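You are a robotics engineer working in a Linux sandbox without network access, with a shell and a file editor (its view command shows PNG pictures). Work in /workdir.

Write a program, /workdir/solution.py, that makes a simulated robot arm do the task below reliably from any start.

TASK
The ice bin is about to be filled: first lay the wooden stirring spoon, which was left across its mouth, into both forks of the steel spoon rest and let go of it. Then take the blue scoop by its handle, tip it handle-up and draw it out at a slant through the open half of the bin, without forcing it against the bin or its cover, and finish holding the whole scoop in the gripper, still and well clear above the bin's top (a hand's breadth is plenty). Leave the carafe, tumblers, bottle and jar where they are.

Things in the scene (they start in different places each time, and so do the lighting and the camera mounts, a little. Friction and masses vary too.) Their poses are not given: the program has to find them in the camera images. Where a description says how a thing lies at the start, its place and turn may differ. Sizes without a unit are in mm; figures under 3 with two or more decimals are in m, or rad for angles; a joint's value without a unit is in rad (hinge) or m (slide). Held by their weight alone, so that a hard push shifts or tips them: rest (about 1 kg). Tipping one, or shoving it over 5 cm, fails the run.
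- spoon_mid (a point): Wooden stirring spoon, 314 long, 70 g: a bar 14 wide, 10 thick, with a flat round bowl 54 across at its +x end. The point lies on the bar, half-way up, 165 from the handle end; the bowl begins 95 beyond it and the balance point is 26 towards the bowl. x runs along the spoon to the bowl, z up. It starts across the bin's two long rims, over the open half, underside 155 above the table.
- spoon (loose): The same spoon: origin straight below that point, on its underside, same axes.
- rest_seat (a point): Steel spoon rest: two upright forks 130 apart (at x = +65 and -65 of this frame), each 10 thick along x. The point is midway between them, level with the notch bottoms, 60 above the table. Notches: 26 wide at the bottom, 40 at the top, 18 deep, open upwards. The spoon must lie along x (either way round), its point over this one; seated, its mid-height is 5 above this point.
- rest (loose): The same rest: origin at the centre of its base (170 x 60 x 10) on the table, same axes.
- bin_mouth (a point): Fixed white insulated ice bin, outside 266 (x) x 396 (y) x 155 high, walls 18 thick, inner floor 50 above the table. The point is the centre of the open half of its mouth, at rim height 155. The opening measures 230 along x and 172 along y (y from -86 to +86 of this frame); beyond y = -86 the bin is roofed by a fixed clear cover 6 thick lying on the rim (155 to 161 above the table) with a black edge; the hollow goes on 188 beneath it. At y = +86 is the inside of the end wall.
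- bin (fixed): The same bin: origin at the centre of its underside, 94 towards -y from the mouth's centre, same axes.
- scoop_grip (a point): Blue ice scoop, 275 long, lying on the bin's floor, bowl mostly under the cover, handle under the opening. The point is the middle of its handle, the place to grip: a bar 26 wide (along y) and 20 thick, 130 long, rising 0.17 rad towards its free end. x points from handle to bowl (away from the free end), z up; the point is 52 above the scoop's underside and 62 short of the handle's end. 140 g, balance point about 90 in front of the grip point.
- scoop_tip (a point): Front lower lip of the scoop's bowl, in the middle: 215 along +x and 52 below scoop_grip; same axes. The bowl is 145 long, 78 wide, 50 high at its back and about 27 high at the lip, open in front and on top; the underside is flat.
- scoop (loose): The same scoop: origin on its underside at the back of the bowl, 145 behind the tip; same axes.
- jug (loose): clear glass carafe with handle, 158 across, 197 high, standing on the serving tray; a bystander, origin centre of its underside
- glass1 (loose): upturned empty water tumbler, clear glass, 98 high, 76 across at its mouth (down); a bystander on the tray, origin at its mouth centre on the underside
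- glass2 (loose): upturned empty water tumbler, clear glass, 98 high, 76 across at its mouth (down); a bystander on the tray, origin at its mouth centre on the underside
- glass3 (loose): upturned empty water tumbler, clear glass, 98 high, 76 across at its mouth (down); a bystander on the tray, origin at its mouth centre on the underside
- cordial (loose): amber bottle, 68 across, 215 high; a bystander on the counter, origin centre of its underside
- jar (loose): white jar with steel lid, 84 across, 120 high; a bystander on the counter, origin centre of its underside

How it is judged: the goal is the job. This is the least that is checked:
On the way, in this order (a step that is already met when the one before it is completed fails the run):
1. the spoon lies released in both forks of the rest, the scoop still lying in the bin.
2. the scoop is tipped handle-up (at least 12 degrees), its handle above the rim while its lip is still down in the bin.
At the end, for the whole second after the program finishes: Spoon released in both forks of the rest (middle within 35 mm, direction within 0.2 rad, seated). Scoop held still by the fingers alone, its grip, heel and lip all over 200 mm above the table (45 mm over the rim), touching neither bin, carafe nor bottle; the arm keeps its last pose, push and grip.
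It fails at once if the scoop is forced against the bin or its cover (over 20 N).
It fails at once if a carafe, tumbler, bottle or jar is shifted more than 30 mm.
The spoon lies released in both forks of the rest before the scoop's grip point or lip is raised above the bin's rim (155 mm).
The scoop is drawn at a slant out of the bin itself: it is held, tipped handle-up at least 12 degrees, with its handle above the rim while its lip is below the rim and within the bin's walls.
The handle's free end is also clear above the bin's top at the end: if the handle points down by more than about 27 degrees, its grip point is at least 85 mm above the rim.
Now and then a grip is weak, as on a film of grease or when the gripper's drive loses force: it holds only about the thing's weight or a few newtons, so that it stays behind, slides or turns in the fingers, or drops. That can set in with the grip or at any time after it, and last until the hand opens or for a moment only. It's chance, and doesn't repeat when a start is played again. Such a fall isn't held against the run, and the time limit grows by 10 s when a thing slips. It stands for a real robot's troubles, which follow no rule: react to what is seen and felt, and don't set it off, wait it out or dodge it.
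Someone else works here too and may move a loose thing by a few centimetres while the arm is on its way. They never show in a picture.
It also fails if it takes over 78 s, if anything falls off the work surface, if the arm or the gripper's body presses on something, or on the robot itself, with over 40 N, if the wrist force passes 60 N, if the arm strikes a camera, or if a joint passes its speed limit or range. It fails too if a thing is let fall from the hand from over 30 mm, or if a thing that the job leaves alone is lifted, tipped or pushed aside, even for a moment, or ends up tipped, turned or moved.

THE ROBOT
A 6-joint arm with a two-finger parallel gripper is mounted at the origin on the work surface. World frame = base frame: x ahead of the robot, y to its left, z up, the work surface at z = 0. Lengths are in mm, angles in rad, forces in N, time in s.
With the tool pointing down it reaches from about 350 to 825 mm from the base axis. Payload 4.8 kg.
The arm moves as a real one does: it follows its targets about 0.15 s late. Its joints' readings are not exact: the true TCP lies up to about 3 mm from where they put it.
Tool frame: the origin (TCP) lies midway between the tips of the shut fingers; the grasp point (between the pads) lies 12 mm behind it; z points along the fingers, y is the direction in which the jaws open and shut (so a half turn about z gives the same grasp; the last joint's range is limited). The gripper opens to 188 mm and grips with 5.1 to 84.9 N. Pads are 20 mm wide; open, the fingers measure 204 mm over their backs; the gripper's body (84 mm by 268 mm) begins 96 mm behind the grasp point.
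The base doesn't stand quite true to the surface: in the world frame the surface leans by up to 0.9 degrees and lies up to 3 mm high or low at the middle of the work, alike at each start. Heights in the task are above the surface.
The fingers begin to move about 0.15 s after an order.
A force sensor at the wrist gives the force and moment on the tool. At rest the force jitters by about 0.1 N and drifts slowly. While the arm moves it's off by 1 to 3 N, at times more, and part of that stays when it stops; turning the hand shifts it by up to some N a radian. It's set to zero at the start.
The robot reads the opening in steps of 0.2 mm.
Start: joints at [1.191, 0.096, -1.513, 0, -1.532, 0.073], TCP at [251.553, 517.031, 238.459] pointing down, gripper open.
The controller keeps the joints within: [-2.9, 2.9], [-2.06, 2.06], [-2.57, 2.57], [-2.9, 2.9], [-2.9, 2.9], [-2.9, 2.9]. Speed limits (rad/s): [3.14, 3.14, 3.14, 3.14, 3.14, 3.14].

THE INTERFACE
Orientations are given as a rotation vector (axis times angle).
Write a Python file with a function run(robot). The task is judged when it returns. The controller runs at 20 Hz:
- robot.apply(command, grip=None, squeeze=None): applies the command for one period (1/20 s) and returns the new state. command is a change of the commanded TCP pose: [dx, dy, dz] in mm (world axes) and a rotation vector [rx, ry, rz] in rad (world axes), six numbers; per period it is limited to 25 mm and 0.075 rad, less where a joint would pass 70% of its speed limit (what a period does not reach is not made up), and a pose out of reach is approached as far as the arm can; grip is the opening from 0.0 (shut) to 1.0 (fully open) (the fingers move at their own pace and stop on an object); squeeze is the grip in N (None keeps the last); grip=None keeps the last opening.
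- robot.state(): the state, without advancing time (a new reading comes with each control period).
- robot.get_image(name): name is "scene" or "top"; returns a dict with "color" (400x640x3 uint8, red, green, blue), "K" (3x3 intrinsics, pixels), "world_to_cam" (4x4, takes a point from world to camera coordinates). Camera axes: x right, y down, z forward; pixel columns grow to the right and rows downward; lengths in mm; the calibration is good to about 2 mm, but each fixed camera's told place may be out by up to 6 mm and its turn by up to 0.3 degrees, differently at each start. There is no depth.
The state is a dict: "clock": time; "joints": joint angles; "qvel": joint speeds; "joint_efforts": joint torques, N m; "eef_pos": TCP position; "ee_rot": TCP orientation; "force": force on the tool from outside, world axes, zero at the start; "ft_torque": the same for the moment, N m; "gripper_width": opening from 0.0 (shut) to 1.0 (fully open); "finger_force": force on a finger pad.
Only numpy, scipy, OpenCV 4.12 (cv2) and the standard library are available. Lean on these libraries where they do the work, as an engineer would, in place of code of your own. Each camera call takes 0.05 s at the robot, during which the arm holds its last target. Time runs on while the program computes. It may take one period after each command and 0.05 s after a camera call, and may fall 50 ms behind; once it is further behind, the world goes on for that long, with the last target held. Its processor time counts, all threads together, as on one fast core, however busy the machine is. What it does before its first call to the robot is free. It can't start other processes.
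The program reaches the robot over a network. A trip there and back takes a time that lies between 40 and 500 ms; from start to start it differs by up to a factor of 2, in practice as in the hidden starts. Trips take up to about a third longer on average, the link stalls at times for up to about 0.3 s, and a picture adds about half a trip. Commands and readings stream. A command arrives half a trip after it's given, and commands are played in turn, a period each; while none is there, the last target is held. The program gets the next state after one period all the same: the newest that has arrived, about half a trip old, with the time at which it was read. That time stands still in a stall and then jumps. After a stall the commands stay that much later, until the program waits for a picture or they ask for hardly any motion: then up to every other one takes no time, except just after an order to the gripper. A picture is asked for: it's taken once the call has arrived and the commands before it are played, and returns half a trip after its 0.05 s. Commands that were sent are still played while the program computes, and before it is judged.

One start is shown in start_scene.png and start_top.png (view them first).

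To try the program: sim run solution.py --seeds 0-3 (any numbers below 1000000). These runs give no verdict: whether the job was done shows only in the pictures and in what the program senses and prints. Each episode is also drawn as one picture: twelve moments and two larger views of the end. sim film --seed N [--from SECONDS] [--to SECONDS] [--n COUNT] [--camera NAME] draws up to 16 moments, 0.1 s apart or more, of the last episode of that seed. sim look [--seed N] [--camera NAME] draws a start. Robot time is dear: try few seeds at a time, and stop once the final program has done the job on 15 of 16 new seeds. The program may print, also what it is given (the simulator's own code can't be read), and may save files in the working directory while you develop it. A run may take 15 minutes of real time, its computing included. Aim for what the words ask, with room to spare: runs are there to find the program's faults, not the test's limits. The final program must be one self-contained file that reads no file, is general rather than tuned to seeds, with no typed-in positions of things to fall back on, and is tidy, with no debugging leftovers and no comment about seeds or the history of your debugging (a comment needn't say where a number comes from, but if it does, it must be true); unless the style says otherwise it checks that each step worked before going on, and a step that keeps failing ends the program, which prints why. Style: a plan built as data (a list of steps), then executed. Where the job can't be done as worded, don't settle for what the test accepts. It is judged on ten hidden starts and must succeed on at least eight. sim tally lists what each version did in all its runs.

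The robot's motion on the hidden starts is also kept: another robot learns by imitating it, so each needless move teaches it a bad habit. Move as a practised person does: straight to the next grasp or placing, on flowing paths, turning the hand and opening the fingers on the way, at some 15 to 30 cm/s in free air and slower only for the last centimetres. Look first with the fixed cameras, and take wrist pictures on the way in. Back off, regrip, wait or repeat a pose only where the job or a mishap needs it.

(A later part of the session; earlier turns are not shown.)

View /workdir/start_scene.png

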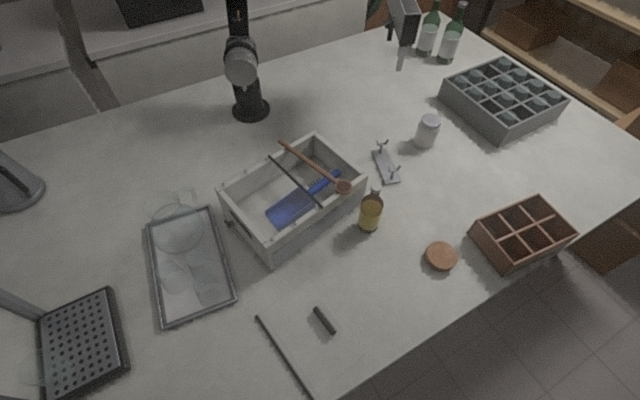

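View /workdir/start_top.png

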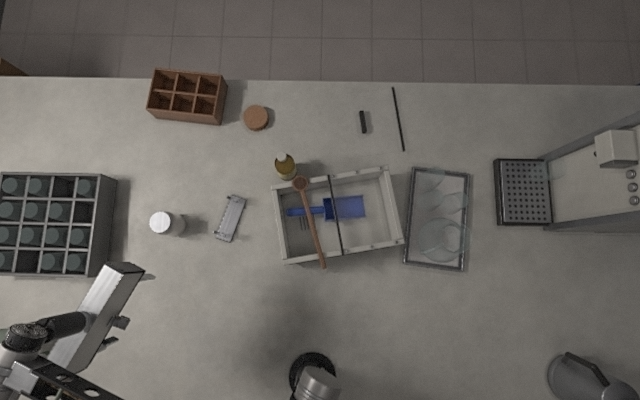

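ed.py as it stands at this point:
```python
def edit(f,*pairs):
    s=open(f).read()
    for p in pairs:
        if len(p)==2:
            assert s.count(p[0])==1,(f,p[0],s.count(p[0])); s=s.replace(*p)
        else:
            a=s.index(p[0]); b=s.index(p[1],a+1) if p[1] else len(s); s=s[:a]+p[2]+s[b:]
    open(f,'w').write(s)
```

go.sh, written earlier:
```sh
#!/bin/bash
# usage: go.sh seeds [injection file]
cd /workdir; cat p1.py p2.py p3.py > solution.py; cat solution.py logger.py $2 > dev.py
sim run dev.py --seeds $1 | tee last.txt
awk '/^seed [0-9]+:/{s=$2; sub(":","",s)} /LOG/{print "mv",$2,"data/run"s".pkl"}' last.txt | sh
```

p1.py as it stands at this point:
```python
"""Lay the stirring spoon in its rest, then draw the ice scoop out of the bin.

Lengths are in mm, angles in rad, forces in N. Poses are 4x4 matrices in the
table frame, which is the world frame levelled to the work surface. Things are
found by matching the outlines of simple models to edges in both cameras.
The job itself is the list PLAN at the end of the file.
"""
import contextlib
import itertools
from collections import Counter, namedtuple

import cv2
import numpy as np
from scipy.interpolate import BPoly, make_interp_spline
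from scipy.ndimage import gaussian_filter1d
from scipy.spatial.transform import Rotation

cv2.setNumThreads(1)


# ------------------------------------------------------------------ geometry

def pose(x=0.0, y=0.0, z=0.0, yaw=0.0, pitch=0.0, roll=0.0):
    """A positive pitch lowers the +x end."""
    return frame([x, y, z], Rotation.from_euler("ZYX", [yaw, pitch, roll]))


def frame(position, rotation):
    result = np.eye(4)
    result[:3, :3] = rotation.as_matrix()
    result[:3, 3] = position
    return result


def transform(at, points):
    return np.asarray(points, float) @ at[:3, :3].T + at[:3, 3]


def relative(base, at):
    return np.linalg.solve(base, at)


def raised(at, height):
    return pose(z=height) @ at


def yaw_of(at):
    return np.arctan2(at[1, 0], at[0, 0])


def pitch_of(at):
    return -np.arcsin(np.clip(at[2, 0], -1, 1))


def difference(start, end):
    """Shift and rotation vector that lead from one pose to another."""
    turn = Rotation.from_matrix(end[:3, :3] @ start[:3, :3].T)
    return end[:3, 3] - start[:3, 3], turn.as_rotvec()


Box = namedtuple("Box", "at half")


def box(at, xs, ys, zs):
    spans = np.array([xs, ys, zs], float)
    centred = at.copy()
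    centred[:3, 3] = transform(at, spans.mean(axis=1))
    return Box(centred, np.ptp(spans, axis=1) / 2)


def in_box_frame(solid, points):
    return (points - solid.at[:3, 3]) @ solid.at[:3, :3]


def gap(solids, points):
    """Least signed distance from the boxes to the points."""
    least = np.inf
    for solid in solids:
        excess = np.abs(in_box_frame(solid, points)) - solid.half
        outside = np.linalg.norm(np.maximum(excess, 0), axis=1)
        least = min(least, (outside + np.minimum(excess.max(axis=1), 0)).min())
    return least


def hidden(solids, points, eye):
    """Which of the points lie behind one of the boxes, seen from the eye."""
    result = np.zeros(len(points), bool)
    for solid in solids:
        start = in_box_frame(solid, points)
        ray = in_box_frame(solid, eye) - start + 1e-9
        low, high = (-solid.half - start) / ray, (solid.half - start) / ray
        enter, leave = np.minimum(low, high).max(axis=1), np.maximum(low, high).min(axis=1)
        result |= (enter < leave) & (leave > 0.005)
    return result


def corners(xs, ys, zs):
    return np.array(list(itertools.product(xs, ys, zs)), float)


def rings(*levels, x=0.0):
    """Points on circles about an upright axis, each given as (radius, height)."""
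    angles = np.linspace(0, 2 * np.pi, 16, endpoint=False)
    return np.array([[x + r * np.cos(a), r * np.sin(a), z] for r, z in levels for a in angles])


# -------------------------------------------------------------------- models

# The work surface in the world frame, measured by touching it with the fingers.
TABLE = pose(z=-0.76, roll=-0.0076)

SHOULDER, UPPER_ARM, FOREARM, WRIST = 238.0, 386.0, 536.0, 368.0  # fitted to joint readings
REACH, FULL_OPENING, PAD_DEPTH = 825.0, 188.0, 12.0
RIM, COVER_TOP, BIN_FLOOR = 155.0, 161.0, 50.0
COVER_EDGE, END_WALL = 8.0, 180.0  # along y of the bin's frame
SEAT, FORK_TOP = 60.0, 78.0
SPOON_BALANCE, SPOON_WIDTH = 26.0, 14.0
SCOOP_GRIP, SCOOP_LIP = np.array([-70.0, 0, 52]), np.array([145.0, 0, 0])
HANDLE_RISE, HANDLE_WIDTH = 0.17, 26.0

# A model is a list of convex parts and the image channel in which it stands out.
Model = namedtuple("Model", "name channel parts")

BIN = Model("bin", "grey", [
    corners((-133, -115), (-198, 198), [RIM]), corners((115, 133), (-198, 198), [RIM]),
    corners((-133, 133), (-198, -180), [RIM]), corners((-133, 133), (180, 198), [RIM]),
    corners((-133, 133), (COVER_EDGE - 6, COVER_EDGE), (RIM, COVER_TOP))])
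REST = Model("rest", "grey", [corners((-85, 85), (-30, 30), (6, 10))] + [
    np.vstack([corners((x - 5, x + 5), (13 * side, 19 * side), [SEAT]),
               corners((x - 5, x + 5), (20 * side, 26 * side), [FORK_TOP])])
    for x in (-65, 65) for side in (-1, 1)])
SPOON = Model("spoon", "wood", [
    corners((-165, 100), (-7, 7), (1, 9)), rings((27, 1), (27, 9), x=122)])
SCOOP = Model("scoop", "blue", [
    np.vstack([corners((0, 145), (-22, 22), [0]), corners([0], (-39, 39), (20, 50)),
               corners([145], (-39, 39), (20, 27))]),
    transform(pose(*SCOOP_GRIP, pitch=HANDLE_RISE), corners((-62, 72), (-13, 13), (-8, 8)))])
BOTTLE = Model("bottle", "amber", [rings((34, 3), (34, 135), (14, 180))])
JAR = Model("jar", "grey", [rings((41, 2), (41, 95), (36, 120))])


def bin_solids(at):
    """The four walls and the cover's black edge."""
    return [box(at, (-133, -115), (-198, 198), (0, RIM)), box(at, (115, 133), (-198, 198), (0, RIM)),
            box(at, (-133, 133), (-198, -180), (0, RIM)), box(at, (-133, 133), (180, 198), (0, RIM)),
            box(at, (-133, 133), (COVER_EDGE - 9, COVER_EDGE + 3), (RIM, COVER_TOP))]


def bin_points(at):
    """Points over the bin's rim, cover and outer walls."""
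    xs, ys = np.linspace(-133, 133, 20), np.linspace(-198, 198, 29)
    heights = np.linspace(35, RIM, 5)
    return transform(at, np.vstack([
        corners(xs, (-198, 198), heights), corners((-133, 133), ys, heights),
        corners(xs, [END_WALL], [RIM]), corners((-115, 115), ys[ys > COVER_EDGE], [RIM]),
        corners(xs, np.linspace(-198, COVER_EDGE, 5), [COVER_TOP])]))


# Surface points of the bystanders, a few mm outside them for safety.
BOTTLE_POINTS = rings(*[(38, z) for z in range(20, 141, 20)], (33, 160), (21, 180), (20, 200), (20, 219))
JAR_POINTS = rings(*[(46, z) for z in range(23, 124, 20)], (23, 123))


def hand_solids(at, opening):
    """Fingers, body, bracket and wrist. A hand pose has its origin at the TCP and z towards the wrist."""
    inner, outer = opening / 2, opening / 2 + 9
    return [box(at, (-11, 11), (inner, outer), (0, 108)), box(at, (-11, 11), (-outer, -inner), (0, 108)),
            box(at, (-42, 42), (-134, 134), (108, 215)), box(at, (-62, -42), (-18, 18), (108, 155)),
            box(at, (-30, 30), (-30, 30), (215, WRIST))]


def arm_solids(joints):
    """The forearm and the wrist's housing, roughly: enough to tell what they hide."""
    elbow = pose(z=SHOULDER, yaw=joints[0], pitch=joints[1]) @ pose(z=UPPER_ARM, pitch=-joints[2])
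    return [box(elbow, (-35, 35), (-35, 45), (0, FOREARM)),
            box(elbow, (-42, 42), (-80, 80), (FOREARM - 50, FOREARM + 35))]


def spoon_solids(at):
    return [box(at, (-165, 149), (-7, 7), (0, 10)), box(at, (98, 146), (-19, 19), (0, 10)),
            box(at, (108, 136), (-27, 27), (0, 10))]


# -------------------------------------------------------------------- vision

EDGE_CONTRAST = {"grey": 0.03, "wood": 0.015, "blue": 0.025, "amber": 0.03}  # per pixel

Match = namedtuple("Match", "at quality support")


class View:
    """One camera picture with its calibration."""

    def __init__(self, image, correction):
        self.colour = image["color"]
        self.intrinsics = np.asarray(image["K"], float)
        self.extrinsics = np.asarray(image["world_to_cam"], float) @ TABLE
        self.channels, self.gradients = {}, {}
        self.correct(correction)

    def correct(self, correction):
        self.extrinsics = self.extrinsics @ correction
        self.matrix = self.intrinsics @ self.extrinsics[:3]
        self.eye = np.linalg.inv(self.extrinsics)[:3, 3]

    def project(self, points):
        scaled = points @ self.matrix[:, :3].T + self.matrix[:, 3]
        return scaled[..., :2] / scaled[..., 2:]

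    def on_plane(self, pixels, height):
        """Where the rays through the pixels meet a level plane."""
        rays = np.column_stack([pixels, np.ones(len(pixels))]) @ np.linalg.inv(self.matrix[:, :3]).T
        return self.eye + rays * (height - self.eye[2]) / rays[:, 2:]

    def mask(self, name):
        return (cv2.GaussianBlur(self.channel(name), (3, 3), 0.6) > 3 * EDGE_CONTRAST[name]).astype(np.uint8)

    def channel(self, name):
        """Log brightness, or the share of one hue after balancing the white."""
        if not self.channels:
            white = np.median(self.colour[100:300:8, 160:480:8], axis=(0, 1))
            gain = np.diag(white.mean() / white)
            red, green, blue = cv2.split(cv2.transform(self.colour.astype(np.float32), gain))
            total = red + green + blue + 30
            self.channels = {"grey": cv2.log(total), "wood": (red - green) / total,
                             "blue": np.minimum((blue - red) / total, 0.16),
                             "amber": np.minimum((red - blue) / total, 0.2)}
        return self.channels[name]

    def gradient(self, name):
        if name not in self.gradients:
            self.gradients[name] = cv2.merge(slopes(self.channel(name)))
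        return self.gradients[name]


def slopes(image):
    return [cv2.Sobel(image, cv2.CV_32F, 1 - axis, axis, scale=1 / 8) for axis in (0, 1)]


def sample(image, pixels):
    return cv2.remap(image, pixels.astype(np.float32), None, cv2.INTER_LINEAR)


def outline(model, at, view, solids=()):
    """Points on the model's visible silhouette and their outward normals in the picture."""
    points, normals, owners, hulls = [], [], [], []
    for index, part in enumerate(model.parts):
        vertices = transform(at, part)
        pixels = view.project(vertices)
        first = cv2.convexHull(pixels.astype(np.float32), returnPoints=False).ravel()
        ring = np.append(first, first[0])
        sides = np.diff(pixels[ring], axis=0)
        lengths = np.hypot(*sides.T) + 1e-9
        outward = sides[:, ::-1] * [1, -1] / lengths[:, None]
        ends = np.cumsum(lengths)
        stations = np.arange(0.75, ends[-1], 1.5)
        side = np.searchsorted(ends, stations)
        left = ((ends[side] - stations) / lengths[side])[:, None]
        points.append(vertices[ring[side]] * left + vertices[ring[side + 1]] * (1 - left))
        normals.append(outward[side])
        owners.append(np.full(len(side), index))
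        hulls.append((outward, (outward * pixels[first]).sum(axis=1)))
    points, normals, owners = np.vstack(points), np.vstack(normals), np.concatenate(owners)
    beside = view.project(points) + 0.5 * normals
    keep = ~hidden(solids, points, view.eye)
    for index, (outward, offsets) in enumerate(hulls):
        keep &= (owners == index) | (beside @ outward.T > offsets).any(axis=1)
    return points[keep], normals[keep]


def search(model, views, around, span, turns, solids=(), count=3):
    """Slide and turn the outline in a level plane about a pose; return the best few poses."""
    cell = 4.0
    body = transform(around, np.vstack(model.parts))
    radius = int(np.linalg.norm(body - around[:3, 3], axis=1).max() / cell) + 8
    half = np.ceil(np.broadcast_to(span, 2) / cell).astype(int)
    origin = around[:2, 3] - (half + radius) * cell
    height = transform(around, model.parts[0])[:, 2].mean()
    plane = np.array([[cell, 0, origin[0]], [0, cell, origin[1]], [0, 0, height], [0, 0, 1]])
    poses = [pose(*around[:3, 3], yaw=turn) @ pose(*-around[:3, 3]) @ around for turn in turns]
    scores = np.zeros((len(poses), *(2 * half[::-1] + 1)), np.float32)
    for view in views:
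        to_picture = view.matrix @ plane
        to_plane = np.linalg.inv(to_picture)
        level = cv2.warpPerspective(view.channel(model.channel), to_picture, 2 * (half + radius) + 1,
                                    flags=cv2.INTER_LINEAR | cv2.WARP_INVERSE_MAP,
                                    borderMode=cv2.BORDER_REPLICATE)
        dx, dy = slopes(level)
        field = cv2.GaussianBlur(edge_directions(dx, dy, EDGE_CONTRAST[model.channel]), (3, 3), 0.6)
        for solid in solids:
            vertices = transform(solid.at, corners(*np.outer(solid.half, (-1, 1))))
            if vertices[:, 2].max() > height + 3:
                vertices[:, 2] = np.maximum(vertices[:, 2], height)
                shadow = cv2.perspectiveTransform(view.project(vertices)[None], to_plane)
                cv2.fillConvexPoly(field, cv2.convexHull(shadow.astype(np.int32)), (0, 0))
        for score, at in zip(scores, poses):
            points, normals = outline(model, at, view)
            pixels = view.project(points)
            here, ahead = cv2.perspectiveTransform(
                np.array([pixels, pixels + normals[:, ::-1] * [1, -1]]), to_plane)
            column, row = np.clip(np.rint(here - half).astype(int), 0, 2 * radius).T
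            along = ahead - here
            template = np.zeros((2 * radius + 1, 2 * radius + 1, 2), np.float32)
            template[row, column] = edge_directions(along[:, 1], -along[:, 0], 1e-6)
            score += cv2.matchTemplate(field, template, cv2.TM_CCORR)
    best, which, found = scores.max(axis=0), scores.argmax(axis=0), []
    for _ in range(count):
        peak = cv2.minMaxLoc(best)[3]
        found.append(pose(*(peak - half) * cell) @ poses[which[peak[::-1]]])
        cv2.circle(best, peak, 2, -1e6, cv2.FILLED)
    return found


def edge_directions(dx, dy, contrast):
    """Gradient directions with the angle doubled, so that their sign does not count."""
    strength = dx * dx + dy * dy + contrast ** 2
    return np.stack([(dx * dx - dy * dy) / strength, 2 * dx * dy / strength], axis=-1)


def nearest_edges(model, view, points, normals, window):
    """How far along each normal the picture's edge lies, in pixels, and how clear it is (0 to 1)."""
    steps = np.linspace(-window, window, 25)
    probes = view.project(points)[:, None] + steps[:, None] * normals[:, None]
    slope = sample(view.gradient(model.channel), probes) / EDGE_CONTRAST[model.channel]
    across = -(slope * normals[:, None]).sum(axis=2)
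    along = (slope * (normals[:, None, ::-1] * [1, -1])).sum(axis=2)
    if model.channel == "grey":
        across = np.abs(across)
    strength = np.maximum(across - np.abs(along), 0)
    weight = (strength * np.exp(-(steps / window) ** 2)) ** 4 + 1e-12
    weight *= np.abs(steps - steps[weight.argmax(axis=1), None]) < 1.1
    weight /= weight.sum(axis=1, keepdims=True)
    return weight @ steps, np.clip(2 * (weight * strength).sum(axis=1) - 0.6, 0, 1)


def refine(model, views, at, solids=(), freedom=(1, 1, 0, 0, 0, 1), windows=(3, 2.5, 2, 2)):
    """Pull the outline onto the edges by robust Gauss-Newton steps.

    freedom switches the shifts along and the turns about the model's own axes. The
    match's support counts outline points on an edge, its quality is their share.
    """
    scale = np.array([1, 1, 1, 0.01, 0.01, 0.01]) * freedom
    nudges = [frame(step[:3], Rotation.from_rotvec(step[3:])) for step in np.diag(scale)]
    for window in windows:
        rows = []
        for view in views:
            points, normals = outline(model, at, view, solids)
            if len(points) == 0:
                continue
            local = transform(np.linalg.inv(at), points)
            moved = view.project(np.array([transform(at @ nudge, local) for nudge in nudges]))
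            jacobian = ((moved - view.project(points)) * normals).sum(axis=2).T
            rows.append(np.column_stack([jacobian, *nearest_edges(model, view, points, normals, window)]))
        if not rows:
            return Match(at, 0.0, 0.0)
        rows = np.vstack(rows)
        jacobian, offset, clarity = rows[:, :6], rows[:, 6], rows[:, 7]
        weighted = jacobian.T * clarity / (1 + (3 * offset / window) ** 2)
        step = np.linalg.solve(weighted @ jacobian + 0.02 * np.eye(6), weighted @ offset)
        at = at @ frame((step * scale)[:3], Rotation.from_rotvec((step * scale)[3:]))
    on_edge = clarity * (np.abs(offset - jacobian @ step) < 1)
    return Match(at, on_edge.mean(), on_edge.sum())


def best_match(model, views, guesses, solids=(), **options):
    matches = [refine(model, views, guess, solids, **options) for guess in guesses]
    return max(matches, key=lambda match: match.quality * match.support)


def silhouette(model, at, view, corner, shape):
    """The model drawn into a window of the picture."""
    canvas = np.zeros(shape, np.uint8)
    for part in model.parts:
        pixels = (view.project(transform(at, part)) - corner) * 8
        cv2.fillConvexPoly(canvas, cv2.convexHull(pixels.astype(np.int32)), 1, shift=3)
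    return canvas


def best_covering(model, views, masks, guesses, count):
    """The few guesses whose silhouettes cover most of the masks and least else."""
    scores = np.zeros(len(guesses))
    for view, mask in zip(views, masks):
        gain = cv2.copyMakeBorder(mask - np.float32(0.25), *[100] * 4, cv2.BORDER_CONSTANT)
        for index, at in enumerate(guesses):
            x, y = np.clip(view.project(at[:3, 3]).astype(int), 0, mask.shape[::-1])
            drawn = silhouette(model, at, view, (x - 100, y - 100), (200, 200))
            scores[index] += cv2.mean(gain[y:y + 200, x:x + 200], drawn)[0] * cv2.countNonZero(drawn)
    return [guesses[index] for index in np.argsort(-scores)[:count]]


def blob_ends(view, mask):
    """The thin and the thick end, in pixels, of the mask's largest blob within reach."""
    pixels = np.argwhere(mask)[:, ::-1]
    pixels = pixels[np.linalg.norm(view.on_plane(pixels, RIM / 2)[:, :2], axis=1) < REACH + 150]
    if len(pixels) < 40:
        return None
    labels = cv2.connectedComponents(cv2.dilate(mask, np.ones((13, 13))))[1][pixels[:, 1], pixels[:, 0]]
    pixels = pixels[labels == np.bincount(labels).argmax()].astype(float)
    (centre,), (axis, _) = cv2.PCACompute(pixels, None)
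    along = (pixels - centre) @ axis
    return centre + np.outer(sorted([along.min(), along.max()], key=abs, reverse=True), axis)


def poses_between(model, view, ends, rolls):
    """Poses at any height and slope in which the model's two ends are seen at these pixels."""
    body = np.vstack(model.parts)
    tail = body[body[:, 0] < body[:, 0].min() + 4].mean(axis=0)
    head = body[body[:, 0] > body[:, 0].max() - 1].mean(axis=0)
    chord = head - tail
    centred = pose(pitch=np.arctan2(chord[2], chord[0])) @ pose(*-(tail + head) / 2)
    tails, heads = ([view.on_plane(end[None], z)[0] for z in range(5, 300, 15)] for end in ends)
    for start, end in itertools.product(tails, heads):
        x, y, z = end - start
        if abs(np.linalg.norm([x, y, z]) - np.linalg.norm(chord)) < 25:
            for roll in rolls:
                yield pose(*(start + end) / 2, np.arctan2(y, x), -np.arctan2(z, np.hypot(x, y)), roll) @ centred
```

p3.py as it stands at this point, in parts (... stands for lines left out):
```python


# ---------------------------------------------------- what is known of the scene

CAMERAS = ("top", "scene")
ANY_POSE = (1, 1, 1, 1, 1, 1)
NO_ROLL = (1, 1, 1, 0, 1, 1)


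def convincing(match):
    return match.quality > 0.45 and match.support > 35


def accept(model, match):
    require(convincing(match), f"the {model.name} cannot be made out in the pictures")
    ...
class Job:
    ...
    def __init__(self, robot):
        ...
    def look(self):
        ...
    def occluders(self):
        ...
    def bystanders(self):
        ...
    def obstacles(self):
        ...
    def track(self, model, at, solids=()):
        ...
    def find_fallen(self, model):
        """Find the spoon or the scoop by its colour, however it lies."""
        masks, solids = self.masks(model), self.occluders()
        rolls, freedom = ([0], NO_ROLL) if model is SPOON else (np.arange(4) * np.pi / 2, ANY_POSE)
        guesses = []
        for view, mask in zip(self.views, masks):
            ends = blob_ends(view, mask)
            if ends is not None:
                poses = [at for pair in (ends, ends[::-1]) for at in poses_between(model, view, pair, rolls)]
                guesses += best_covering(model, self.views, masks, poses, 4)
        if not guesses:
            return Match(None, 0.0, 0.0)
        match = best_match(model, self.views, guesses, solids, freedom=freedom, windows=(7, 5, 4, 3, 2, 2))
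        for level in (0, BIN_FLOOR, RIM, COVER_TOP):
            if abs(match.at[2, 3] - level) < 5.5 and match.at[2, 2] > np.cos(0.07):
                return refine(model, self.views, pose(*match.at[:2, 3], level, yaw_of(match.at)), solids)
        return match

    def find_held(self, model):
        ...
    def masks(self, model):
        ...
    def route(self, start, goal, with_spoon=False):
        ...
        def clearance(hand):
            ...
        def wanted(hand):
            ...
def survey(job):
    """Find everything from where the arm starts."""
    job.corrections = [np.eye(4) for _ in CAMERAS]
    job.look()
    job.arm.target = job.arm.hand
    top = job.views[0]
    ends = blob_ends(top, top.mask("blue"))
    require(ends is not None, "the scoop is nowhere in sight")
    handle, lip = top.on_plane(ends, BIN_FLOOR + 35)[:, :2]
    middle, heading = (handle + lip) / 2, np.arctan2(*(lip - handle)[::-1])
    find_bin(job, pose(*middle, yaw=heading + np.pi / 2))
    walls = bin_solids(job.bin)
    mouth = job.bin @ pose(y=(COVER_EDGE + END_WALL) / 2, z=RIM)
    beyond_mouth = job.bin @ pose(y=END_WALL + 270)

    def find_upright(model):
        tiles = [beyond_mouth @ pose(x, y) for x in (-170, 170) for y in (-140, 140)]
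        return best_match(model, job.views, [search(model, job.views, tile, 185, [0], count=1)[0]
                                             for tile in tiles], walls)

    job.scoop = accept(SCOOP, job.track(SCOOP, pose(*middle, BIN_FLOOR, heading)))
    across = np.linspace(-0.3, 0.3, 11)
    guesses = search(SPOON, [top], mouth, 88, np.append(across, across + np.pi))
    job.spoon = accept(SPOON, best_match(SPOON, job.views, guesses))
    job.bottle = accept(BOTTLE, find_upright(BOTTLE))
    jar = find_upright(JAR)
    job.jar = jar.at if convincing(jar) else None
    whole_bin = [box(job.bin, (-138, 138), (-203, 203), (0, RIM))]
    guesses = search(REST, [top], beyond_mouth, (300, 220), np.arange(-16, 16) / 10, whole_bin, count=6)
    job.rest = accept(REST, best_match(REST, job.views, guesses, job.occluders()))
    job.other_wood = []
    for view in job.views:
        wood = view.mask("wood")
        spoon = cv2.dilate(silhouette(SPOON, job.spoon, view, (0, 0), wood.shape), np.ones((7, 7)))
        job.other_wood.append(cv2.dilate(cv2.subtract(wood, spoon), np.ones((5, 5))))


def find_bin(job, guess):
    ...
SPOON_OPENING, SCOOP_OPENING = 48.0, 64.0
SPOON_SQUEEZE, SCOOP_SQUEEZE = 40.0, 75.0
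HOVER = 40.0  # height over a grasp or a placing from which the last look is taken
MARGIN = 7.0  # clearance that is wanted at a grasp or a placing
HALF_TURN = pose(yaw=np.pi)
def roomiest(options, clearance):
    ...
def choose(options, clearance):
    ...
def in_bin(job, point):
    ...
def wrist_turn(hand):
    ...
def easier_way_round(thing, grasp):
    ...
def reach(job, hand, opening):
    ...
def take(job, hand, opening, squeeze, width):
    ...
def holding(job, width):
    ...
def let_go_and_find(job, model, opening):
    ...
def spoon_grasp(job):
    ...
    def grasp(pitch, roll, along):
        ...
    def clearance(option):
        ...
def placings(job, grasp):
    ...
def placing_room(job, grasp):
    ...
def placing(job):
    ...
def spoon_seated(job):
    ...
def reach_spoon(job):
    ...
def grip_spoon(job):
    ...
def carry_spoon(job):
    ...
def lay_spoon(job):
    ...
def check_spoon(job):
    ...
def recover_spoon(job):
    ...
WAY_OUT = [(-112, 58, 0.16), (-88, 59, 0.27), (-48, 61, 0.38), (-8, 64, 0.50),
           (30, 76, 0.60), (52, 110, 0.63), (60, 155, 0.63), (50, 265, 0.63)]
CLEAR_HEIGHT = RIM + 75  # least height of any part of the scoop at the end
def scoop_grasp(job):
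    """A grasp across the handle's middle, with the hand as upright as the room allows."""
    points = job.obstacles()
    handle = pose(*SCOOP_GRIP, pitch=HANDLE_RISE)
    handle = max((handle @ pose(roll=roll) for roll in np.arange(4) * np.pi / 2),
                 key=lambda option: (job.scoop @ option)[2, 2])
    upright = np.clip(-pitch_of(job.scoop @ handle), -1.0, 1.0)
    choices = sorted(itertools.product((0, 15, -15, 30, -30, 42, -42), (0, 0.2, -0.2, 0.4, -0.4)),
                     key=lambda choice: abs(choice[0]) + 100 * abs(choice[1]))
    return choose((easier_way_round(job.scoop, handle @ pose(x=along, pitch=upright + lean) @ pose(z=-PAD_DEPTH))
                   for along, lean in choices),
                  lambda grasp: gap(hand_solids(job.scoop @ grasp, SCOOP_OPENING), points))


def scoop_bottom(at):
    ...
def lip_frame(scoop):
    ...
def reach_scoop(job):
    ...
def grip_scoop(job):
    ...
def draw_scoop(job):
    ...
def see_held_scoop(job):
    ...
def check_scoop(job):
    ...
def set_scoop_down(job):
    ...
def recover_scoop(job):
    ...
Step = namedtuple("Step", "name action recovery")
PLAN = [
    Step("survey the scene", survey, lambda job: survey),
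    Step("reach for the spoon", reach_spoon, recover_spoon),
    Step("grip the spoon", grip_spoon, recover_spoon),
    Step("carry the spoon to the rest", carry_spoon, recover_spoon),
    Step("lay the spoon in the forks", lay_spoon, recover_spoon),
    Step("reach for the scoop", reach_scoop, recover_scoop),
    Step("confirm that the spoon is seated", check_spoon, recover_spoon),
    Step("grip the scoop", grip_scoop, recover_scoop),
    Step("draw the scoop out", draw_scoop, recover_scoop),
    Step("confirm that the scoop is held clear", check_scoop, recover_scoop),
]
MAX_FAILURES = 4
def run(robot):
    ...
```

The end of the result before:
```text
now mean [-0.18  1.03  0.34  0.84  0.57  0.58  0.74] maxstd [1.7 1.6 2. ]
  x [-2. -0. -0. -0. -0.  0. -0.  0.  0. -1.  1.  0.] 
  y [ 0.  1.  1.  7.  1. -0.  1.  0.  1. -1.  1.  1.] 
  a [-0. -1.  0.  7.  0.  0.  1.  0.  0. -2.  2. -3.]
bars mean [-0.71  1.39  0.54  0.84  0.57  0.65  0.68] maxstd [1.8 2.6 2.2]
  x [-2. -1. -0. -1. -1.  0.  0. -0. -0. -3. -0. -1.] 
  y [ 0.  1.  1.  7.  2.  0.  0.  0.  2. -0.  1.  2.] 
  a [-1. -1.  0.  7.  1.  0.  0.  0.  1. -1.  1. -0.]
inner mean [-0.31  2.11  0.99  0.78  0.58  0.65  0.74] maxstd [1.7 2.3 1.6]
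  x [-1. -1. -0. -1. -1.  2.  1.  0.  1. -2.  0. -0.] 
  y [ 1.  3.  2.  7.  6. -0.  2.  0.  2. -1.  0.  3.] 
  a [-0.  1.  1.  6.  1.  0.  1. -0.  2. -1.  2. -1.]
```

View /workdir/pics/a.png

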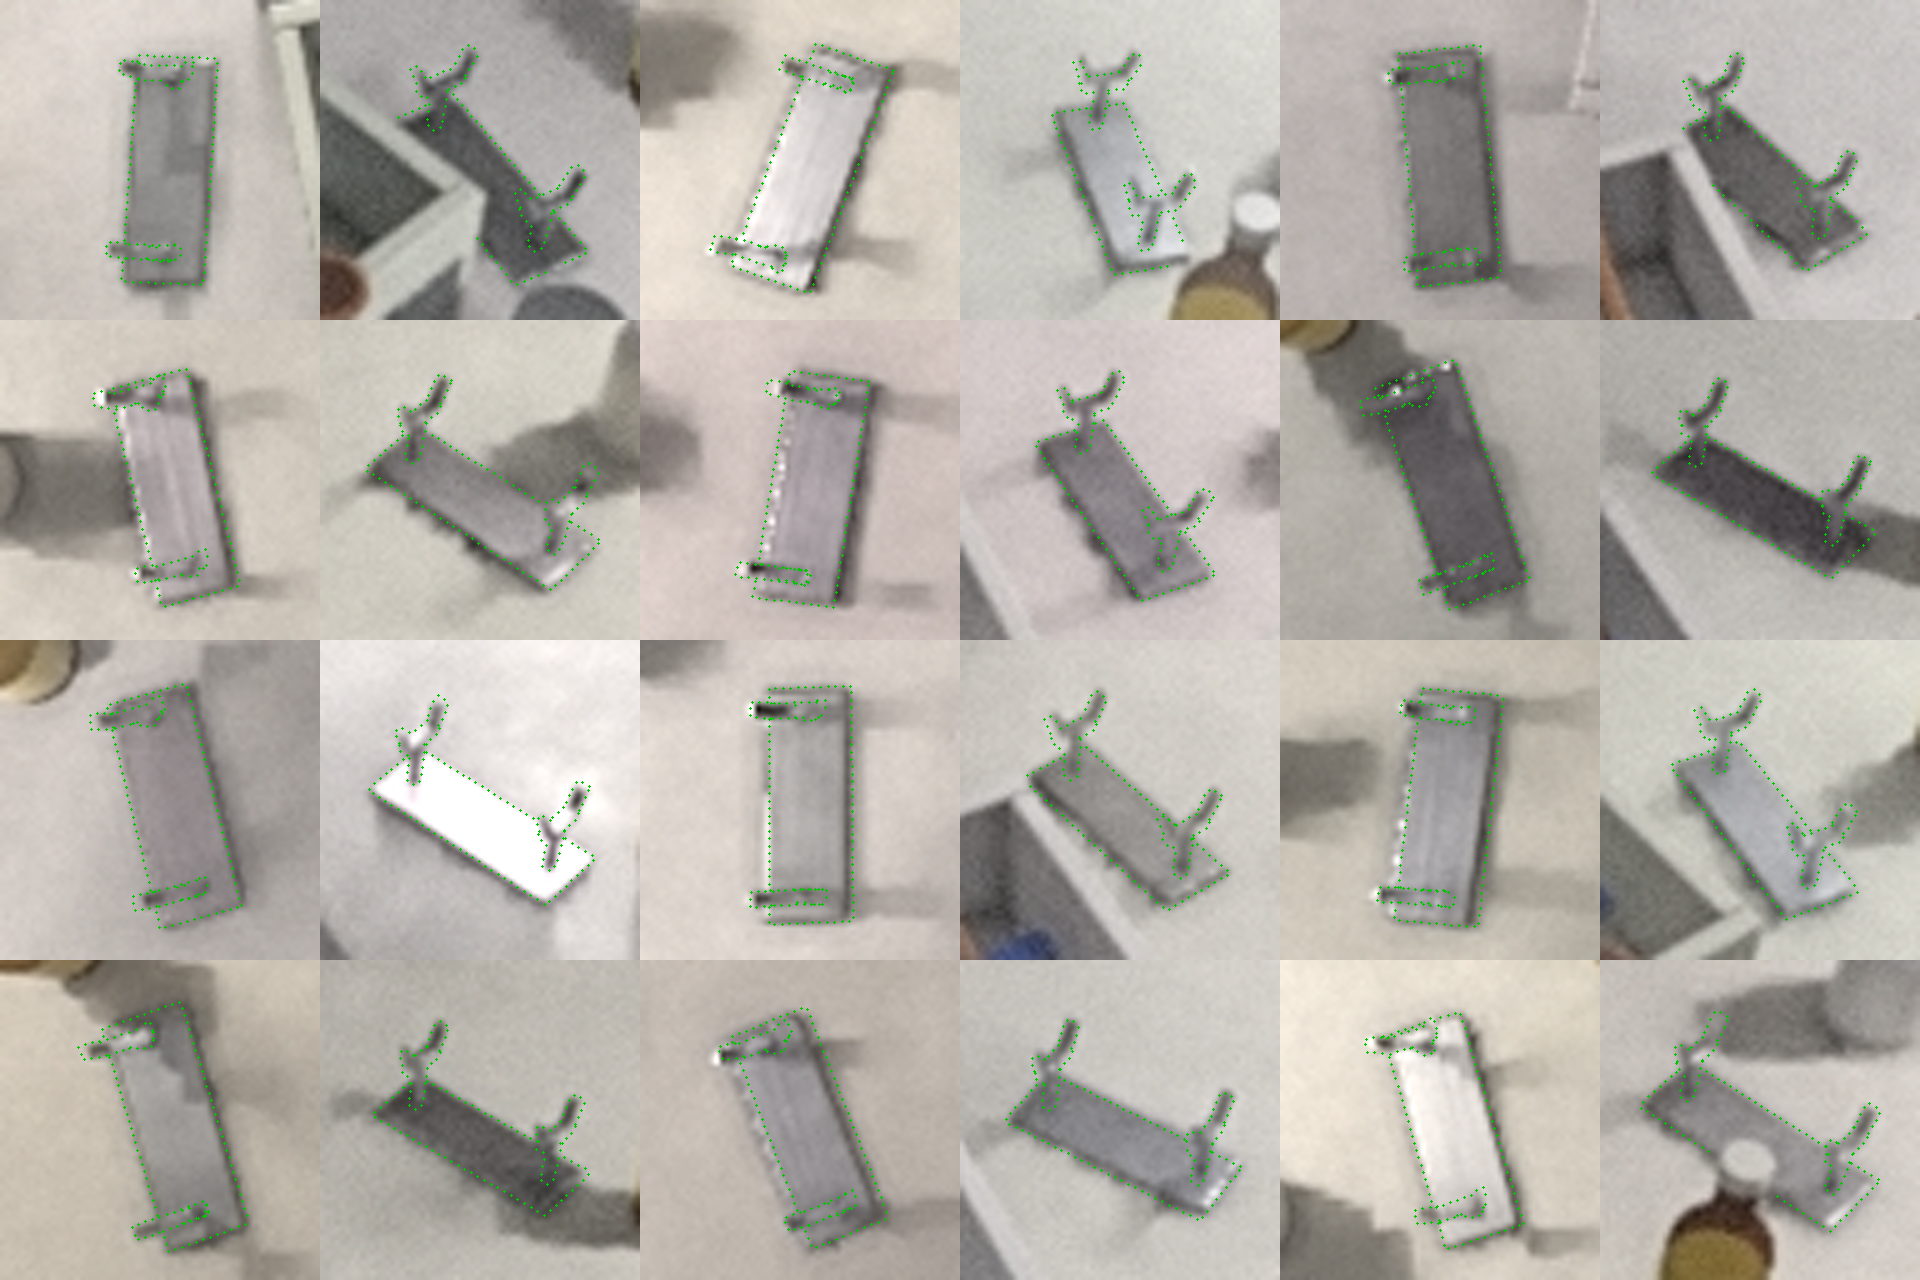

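```bash
cd /workdir; python3 - <<'E'
from ed import edit
edit('p1.py',
('''# A model is a list of convex parts and the image channel in which it stands out.
Model = namedtuple("Model", "name channel parts")''','''# A model is a list of convex parts and the image channel in which it stands out.
# Against a backdrop part the other parts still show their edges.
Model = namedtuple("Model", "name channel parts backdrop", defaults=[None])'''),
('REST = Model(','SPOON = Model','''FORK = [corners((-4, 4), (-4, 4), (10, 52)), corners((-5, 5), (-18, 18), (52, SEAT))] + [
    np.vstack([corners((-5, 5), (13 * side, 19 * side), [SEAT]),
               corners((-5, 5), (20 * side, 26 * side), [FORK_TOP])]) for side in (-1, 1)]
REST = Model("rest", "grey", [corners((-85, 85), (-30, 30), (6, 10))]
             + [part + [x, 0, 0] for x in (-65, 65) for part in FORK], backdrop=0)
'''),
("(20, 50)","(14, 49)"),("(20, 27)","(14, 26)"),("corners((-62, 72), (-13, 13), (-8, 8))","corners((-60, 72), (-11, 11), (-8, 8))"),
("        keep &= (owners == index) |","        if index != model.backdrop:\n            keep &= (owners == index) |"))
edit('p3.py',
("ANY_POSE = (1, 1, 1, 1, 1, 1)\n",""),
("        rolls, freedom = ([0], NO_ROLL) if model is SPOON else (np.arange(4) * np.pi / 2, ANY_POSE)","        rolls = [0] if model is SPOON else QUARTER_TURNS"),
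("freedom=freedom, windows=(7","freedom=NO_ROLL, windows=(7"),
("for roll in np.arange(4) * np.pi / 2)","for roll in QUARTER_TURNS)"),
("NO_ROLL = (1, 1, 1, 0, 1, 1)\n","NO_ROLL = (1, 1, 1, 0, 1, 1)\nQUARTER_TURNS = np.arange(4) * np.pi / 2\n"),
("    job.rest = accept(REST, best_match(REST, job.views, guesses, job.occluders()))","    job.rest = accept(REST, job.track(REST, best_match(REST, job.views, guesses, walls, windows=(3, 2)).at))"))
E
./go.sh 2-5; ./go.sh 9
```

```text
seed 2: ran (19.41 s, 0.97 s of it while the program computed)
  peaks (forces smoothed over 0.04 s; joint_speed as a share of its limit): {'wrist_N': 2.96, 'joint_speed': 0.49}; upsets: ['rest was moved 19 mm at 7.5 s']
  printed:
    LOG data/r_6360841639.pkl
    0.0 survey the scene hand(250.8 516.5 242.8 y1.12 p-0.01 r0.01) w188.0
          bin (534.9 -105.8 0.0 y-0.16 p-0.00 r0.00) q0.85 n526
          bin (528.4 -101.7 0.0 y-0.16 p-0.00 r0.00) q0.84 n514
          scoop (544.9 -69.7 50.0 y-1.81 p-0.00 r0.00) q0.72 n192
          spoon (546.1 -4.9 155.0 y-0.25 p-0.00 r0.00) q0.85 n223
          bottle (666.7 179.0 0.0 y-0.15 p-0.00 r0.00) q0.69 n87
          jar (475.1 539.2 0.0 y-0.22 p-0.00 r0.00) q0.84 n112
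          rest (392.7 212.3 0.0 y0.13 p-0.00 r0.00) q0.76 n207
          rest (392.8 211.9 0.0 y0.11 p-0.00 r0.00) q0.79 n215
    1.1 reach for the spoon hand(250.8 516.6 242.9 y1.12 p-0.01 r0.01) w188.0
    4.0 grip the spoon hand(567.8 -9.8 197.2 y-0.24 p0.00 r-0.01) w47.9
          spoon (541.1 -4.4 155.0 y-0.26 p-0.00 r0.00) q0.89 n70
    6.0 carry the spoon to the rest hand(567.1 -12.3 151.6 y-0.25 p0.00 r-0.00) w13.7
    8.0 lay the spoon in the forks hand(420.6 213.9 108.2 y0.11 p-0.00 r-0.00) w13.7
          spoon (395.0 212.3 100.8 y0.11 p0.00 r-0.01) q0.93 n132
          spoon (395.5 212.6 99.4 y0.10 p-0.04 r-0.01) q0.91 n129
          rest (408.8 203.9 0.0 y0.15 p-0.00 r0.00) q0.74 n107
    10.1 reach for the scoop hand(434.1 205.2 56.6 y0.15 p0.00 r-0.00) w25.2
    12.1 confirm that the spoon is seated hand(562.1 -0.7 142.4 y1.32 p0.00 r-0.01) w64.0
          spoon (409.3 202.4 56.9 y0.15 p-0.04 r0.00) q0.92 n194
    12.6 grip the scoop hand(562.4 -3.1 130.8 y1.34 p0.00 r-0.01) w64.0
          scoop (544.2 -68.1 50.0 y-1.80 p-0.00 r0.00) q0.72 n127
    14.2 draw the scoop out hand(560.5 -1.2 90.3 y1.34 p0.00 r-0.00) w25.6
    17.5 confirm that the scoop is held clear hand(570.8 96.0 402.0 y1.35 p-0.63 r-0.01) w25.6
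          scoop (571.9 57.6 351.1 y-1.72 p0.63 r0.05) q0.72 n111
          scoop (570.1 59.8 349.4 y-1.74 p0.65 r0.04) q0.74 n113
    Done: the spoon lies in its rest and the scoop is held clear of the bin.
seed 3: ran (20.37 s, 0.97 s of it while the program computed)
  peaks (forces smoothed over 0.04 s; joint_speed as a share of its limit): {'wrist_N': 3.63, 'joint_speed': 0.43}; upsets: ['rest was moved 25 mm at 2.3 s']
  printed:
    LOG data/r_6360825950.pkl
    0.0 survey the scene hand(250.8 516.5 242.8 y1.12 p-0.01 r0.01) w188.0
          bin (572.6 -125.7 0.0 y-0.04 p-0.00 r0.00) q0.86 n533
          bin (573.4 -121.7 0.0 y-0.04 p-0.00 r0.00) q0.84 n537
          scoop (573.4 -98.8 50.0 y-1.64 p-0.00 r0.00) q0.72 n189
          spoon (581.1 -43.4 155.0 y-0.05 p-0.00 r0.00) q0.85 n227
          bottle (772.7 121.2 0.0 y0.06 p-0.00 r0.00) q0.75 n98
          jar (539.2 484.5 0.0 y0.02 p-0.00 r0.00) q0.89 n116
          rest (540.5 322.7 0.0 y0.28 p-0.00 r0.00) q0.76 n210
          rest (540.8 323.5 0.0 y0.29 p-0.00 r0.00) q0.77 n213
    1.0 reach for the spoon hand(250.8 516.6 242.9 y1.12 p-0.01 r0.01) w188.0
    4.1 grip the spoon hand(602.6 -41.9 198.4 y-0.04 p0.00 r-0.01) w47.9
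          spoon (579.6 -41.6 155.0 y-0.10 p-0.00 r0.00) q0.93 n69
    6.1 carry the spoon to the rest hand(606.3 -45.5 151.4 y-0.10 p0.00 r-0.00) w13.7
    8.4 lay the spoon in the forks hand(567.1 326.0 111.1 y0.29 p0.00 r-0.00) w13.7
          spoon (541.2 319.3 100.9 y0.30 p0.00 r-0.00) q0.82 n131
          spoon (541.1 319.3 99.6 y0.28 p-0.04 r-0.00) q0.84 n134
          rest (529.3 339.3 0.0 y0.24 p-0.00 r0.00) q0.78 n117
    10.5 reach for the scoop hand(555.2 348.4 56.3 y0.24 p0.00 r-0.01) w23.4
    12.9 confirm that the spoon is seated hand(579.3 -30.8 146.3 y1.48 p0.00 r-0.01) w64.0
          spoon (529.4 340.5 55.5 y0.23 p-0.02 r0.00) q0.79 n195
    13.4 grip the scoop hand(578.7 -32.3 130.9 y1.50 p0.00 r-0.01) w64.0
          scoop (572.6 -95.5 50.0 y-1.63 p-0.00 r0.00) q0.69 n122
    15.3 draw the scoop out hand(577.2 -26.7 90.3 y1.51 p0.00 r-0.00) w25.6
    18.6 confirm that the scoop is held clear hand(577.8 78.8 415.0 y1.53 p-0.63 r-0.01) w25.6
          scoop (578.5 40.6 349.7 y-1.62 p0.63 r0.01) q0.73 n112
          scoop (572.9 48.1 346.5 y-1.69 p0.71 r-0.04) q0.79 n113
    Done: the spoon lies in its rest and the scoop is held clear of the bin.
seed 4: ran (25.14 s, 1.25 s of it while the program computed)
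  peaks (forces smoothed over 0.04 s; joint_speed as a share of its limit): {'wrist_N': 5.34, 'joint_speed': 0.48}
  printed:
    LOG data/r_6360858477.pkl
    0.0 survey the scene hand(250.8 516.5 242.8 y1.12 p-0.01 r0.01) w188.0
          bin (570.8 -88.9 0.0 y-0.17 p-0.00 r0.00) q0.86 n533
          bin (570.1 -86.3 0.0 y-0.17 p-0.00 r0.00) q0.74 n468
          scoop (583.1 -60.3 50.0 y-1.80 p-0.00 r0.00) q0.66 n182
          spoon (593.8 2.9 155.0 y-0.17 p-0.00 r0.00) q0.74 n199
          bottle (752.5 190.1 0.0 y-0.15 p-0.00 r0.00) q0.66 n85
          jar (519.2 535.8 0.0 y-0.24 p-0.00 r0.00) q0.84 n111
          rest (481.1 287.4 0.0 y-0.15 p-0.00 r0.00) q0.71 n203
          rest (479.1 292.7 0.0 y-0.15 p-0.00 r0.00) q0.78 n223
    0.9 reach for the spoon hand(250.8 516.6 242.9 y1.12 p-0.01 r0.01) w188.0
    4.0 grip the spoon hand(613.9 1.2 199.4 y-0.16 p0.00 r-0.01) w47.9
          spoon (592.5 2.8 155.0 y-0.17 p-0.00 r0.00) q0.82 n69
    6.1 carry the spoon to the rest hand(618.9 -2.9 151.4 y-0.17 p0.00 r-0.00) w13.7
    Could not carry the spoon to the rest: the spoon slipped out of the fingers.
          spoon (585.6 7.5 152.3 y-0.19 p0.02 r-0.00) q0.75 n143
          rest (480.0 290.4 0.0 y-0.11 p-0.00 r0.00) q0.78 n179
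    8.6 reach for the spoon hand(590.4 69.1 239.0 y-0.17 p0.00 r-0.01) w47.9
    9.6 grip the spoon hand(612.1 0.0 201.4 y-0.19 p0.00 r-0.01) w47.9
          spoon (590.3 5.4 155.0 y-0.17 p-0.00 r0.00) q0.78 n68
    11.6 carry the spoon to the rest hand(616.7 0.1 151.4 y-0.17 p0.00 r-0.00) w13.7
    13.7 lay the spoon in the forks hand(506.7 285.8 104.0 y-0.11 p0.00 r-0.00) w13.7
          spoon (477.3 288.8 100.7 y-0.12 p0.00 r-0.00) q0.85 n108
          spoon (477.4 289.4 97.8 y-0.13 p-0.05 r-0.00) q0.88 n110
          rest (480.0 291.6 0.0 y-0.14 p-0.00 r0.00) q0.75 n109
    15.6 reach for the scoop hand(510.1 287.3 56.6 y-0.13 p0.00 r-0.00) w28.6
    17.9 confirm that the spoon is seated hand(600.3 4.8 150.9 y1.32 p0.00 r-0.01) w64.0
          spoon (479.8 288.9 62.6 y-0.15 p-0.01 r0.00) q0.82 n195
    18.4 grip the scoop hand(599.8 4.2 131.1 y1.34 p0.00 r-0.01) w64.0
          scoop (582.4 -59.5 50.0 y-1.77 p-0.00 r0.00) q0.66 n124
    20.1 draw the scoop out hand(597.8 7.9 90.4 y1.37 p0.00 r-0.01) w25.6
    23.3 confirm that the scoop is held clear hand(610.9 110.8 416.0 y1.38 p-0.63 r-0.02) w25.6
          scoop (604.0 73.4 349.6 y-1.72 p0.63 r0.04) q0.70 n98
          scoop (602.5 76.4 349.7 y-1.74 p0.65 r0.03) q0.70 n99
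    Done: the spoon lies in its rest and the scoop is held clear of the bin.
seed 5: ran (19.45 s, 0.98 s of it while the program computed)
  peaks (forces smoothed over 0.04 s; joint_speed as a share of its limit): {'wrist_N': 3.12, 'joint_speed': 0.47}
  printed:
    LOG data/r_6360752220.pkl
    0.0 survey the scene hand(250.8 516.5 242.8 y1.12 p-0.01 r0.01) w188.0
          bin (565.4 -65.0 0.0 y-0.09 p-0.00 r0.00) q0.83 n519
          bin (566.7 -67.3 0.0 y-0.09 p-0.00 r0.00) q0.78 n489
          scoop (537.5 -33.1 50.0 y-1.74 p-0.00 r0.00) q0.78 n209
          spoon (564.9 54.7 155.0 y-0.15 p-0.00 r0.00) q0.82 n219
          bottle (541.2 421.8 0.0 y0.06 p-0.00 r0.00) q0.73 n97
          jar (800.9 217.6 0.0 y-0.10 p-0.00 r0.00) q0.79 n108
          rest (408.4 318.3 0.0 y0.33 p-0.00 r0.00) q0.77 n216
          rest (410.9 318.9 0.0 y0.34 p-0.00 r0.00) q0.78 n223
    1.1 reach for the spoon hand(250.8 516.6 242.9 y1.12 p-0.01 r0.01) w188.0
    3.9 grip the spoon hand(587.5 51.8 197.1 y-0.14 p0.00 r-0.00) w47.9
          spoon (564.0 54.7 155.0 y-0.15 p-0.00 r0.00) q0.79 n66
    6.0 carry the spoon to the rest hand(590.5 49.7 151.3 y-0.14 p0.00 r-0.00) w13.7
    8.1 lay the spoon in the forks hand(418.4 318.5 105.4 y0.34 p0.00 r-0.01) w13.7
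          spoon (392.9 309.1 100.8 y0.34 p0.00 r-0.01) q0.82 n132
          spoon (393.1 308.8 100.6 y0.34 p0.01 r-0.01) q0.84 n135
          rest (412.3 316.4 0.0 y0.31 p-0.00 r0.00) q0.80 n132
    10.0 reach for the scoop hand(424.7 320.1 56.4 y0.32 p0.00 r-0.00) w30.4
    12.1 confirm that the spoon is seated hand(549.6 34.8 142.9 y1.38 p0.00 r-0.01) w64.0
          spoon (400.7 309.6 60.4 y0.33 p0.03 r0.00) q0.80 n184
    12.6 grip the scoop hand(550.1 32.9 131.0 y1.40 p0.00 r-0.01) w64.0
          scoop (536.7 -33.9 50.0 y-1.73 p-0.00 r0.00) q0.84 n154
    14.2 draw the scoop out hand(548.3 34.5 90.3 y1.42 p0.00 r-0.00) w25.6
    17.5 confirm that the scoop is held clear hand(551.8 139.0 402.9 y1.43 p-0.63 r-0.02) w25.6
          scoop (549.1 100.8 350.2 y-1.70 p0.63 r0.02) q0.76 n115
          scoop (550.8 99.4 353.2 y-1.68 p0.62 r0.03) q0.74 n114
    Done: the spoon lies in its rest and the scoop is held clear of the bin.
seed 2 drawn, picture: /workdir/pics/film_19_2.png
seed 3 drawn, picture: /workdir/pics/film_19_3.png
seed 4 drawn, picture: /workdir/pics/film_19_4.png
seed 5 drawn, picture: /workdir/pics/film_19_5.png
4 run
seed 9: ran (20.65 s, 1.02 s of it while the program computed)
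  peaks (forces smoothed over 0.04 s; joint_speed as a share of its limit): {'wrist_N': 5.19, 'joint_speed': 0.23}; upsets: ['rest was moved 22 mm at 8.5 s']
  printed:
    LOG data/r_6392070397.pkl
    0.0 survey the scene hand(250.8 516.5 242.8 y1.12 p-0.01 r0.01) w188.0
          bin (577.9 -105.2 0.0 y0.11 p-0.00 r0.00) q0.88 n539
          bin (568.5 -102.7 0.0 y0.11 p-0.00 r0.00) q0.79 n513
          scoop (584.3 -64.2 50.0 y-1.37 p-0.00 r0.00) q0.67 n182
          spoon (557.1 -17.0 155.0 y0.00 p-0.00 r0.00) q0.81 n219
          bottle (508.2 480.4 0.0 y0.08 p-0.00 r0.00) q0.82 n111
          jar (740.8 179.5 0.0 y0.10 p-0.00 r0.00) q0.74 n98
          rest (363.6 397.1 0.0 y0.31 p-0.00 r0.00) q0.81 n228
          rest (363.2 396.2 0.0 y0.31 p-0.00 r0.00) q0.79 n222
    0.9 reach for the spoon hand(250.8 516.5 242.9 y1.12 p-0.01 r0.01) w188.0
    3.9 grip the spoon hand(579.1 -14.8 198.0 y0.01 p0.00 r-0.01) w47.9
          spoon (557.3 -16.2 155.0 y0.02 p-0.00 r0.00) q0.84 n84
    5.8 carry the spoon to the rest hand(584.1 -17.6 151.3 y0.02 p0.00 r-0.00) w13.7
    9.1 lay the spoon in the forks hand(364.5 396.0 104.0 y0.32 p0.00 r-0.01) w13.7
          spoon (338.6 390.0 100.9 y0.30 p0.00 r-0.00) q0.80 n130
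          spoon (338.2 389.7 101.6 y0.30 p-0.00 r-0.00) q0.81 n131
          rest (343.8 382.1 0.0 y0.29 p-0.00 r0.00) q0.78 n144
    10.9 reach for the scoop hand(370.7 386.5 56.6 y0.30 p0.00 r-0.00) w21.9
    13.6 confirm that the spoon is seated hand(570.0 9.1 145.4 y-1.34 p0.00 r0.00) w64.0
          spoon (344.2 378.3 62.6 y0.28 p-0.01 r0.00) q0.88 n207
    14.0 grip the scoop hand(571.0 3.6 130.8 y-1.36 p0.00 r-0.00) w64.0
          scoop (584.1 -63.8 50.0 y-1.36 p-0.00 r0.00) q0.75 n142
    15.6 draw the scoop out hand(570.0 3.1 90.4 y-1.35 p0.00 r-0.00) w25.6
    18.9 confirm that the scoop is held clear hand(565.2 98.4 414.3 y-1.34 p0.63 r0.01) w25.6
          scoop (574.6 63.9 351.2 y-1.35 p0.63 r-0.00) q0.89 n144
          scoop (572.8 66.3 351.4 y-1.36 p0.67 r-0.01) q0.94 n149
    Done: the spoon lies in its rest and the scoop is held clear of the bin.
seed 9 drawn, picture: /workdir/pics/film_20_9.png
1 run
```

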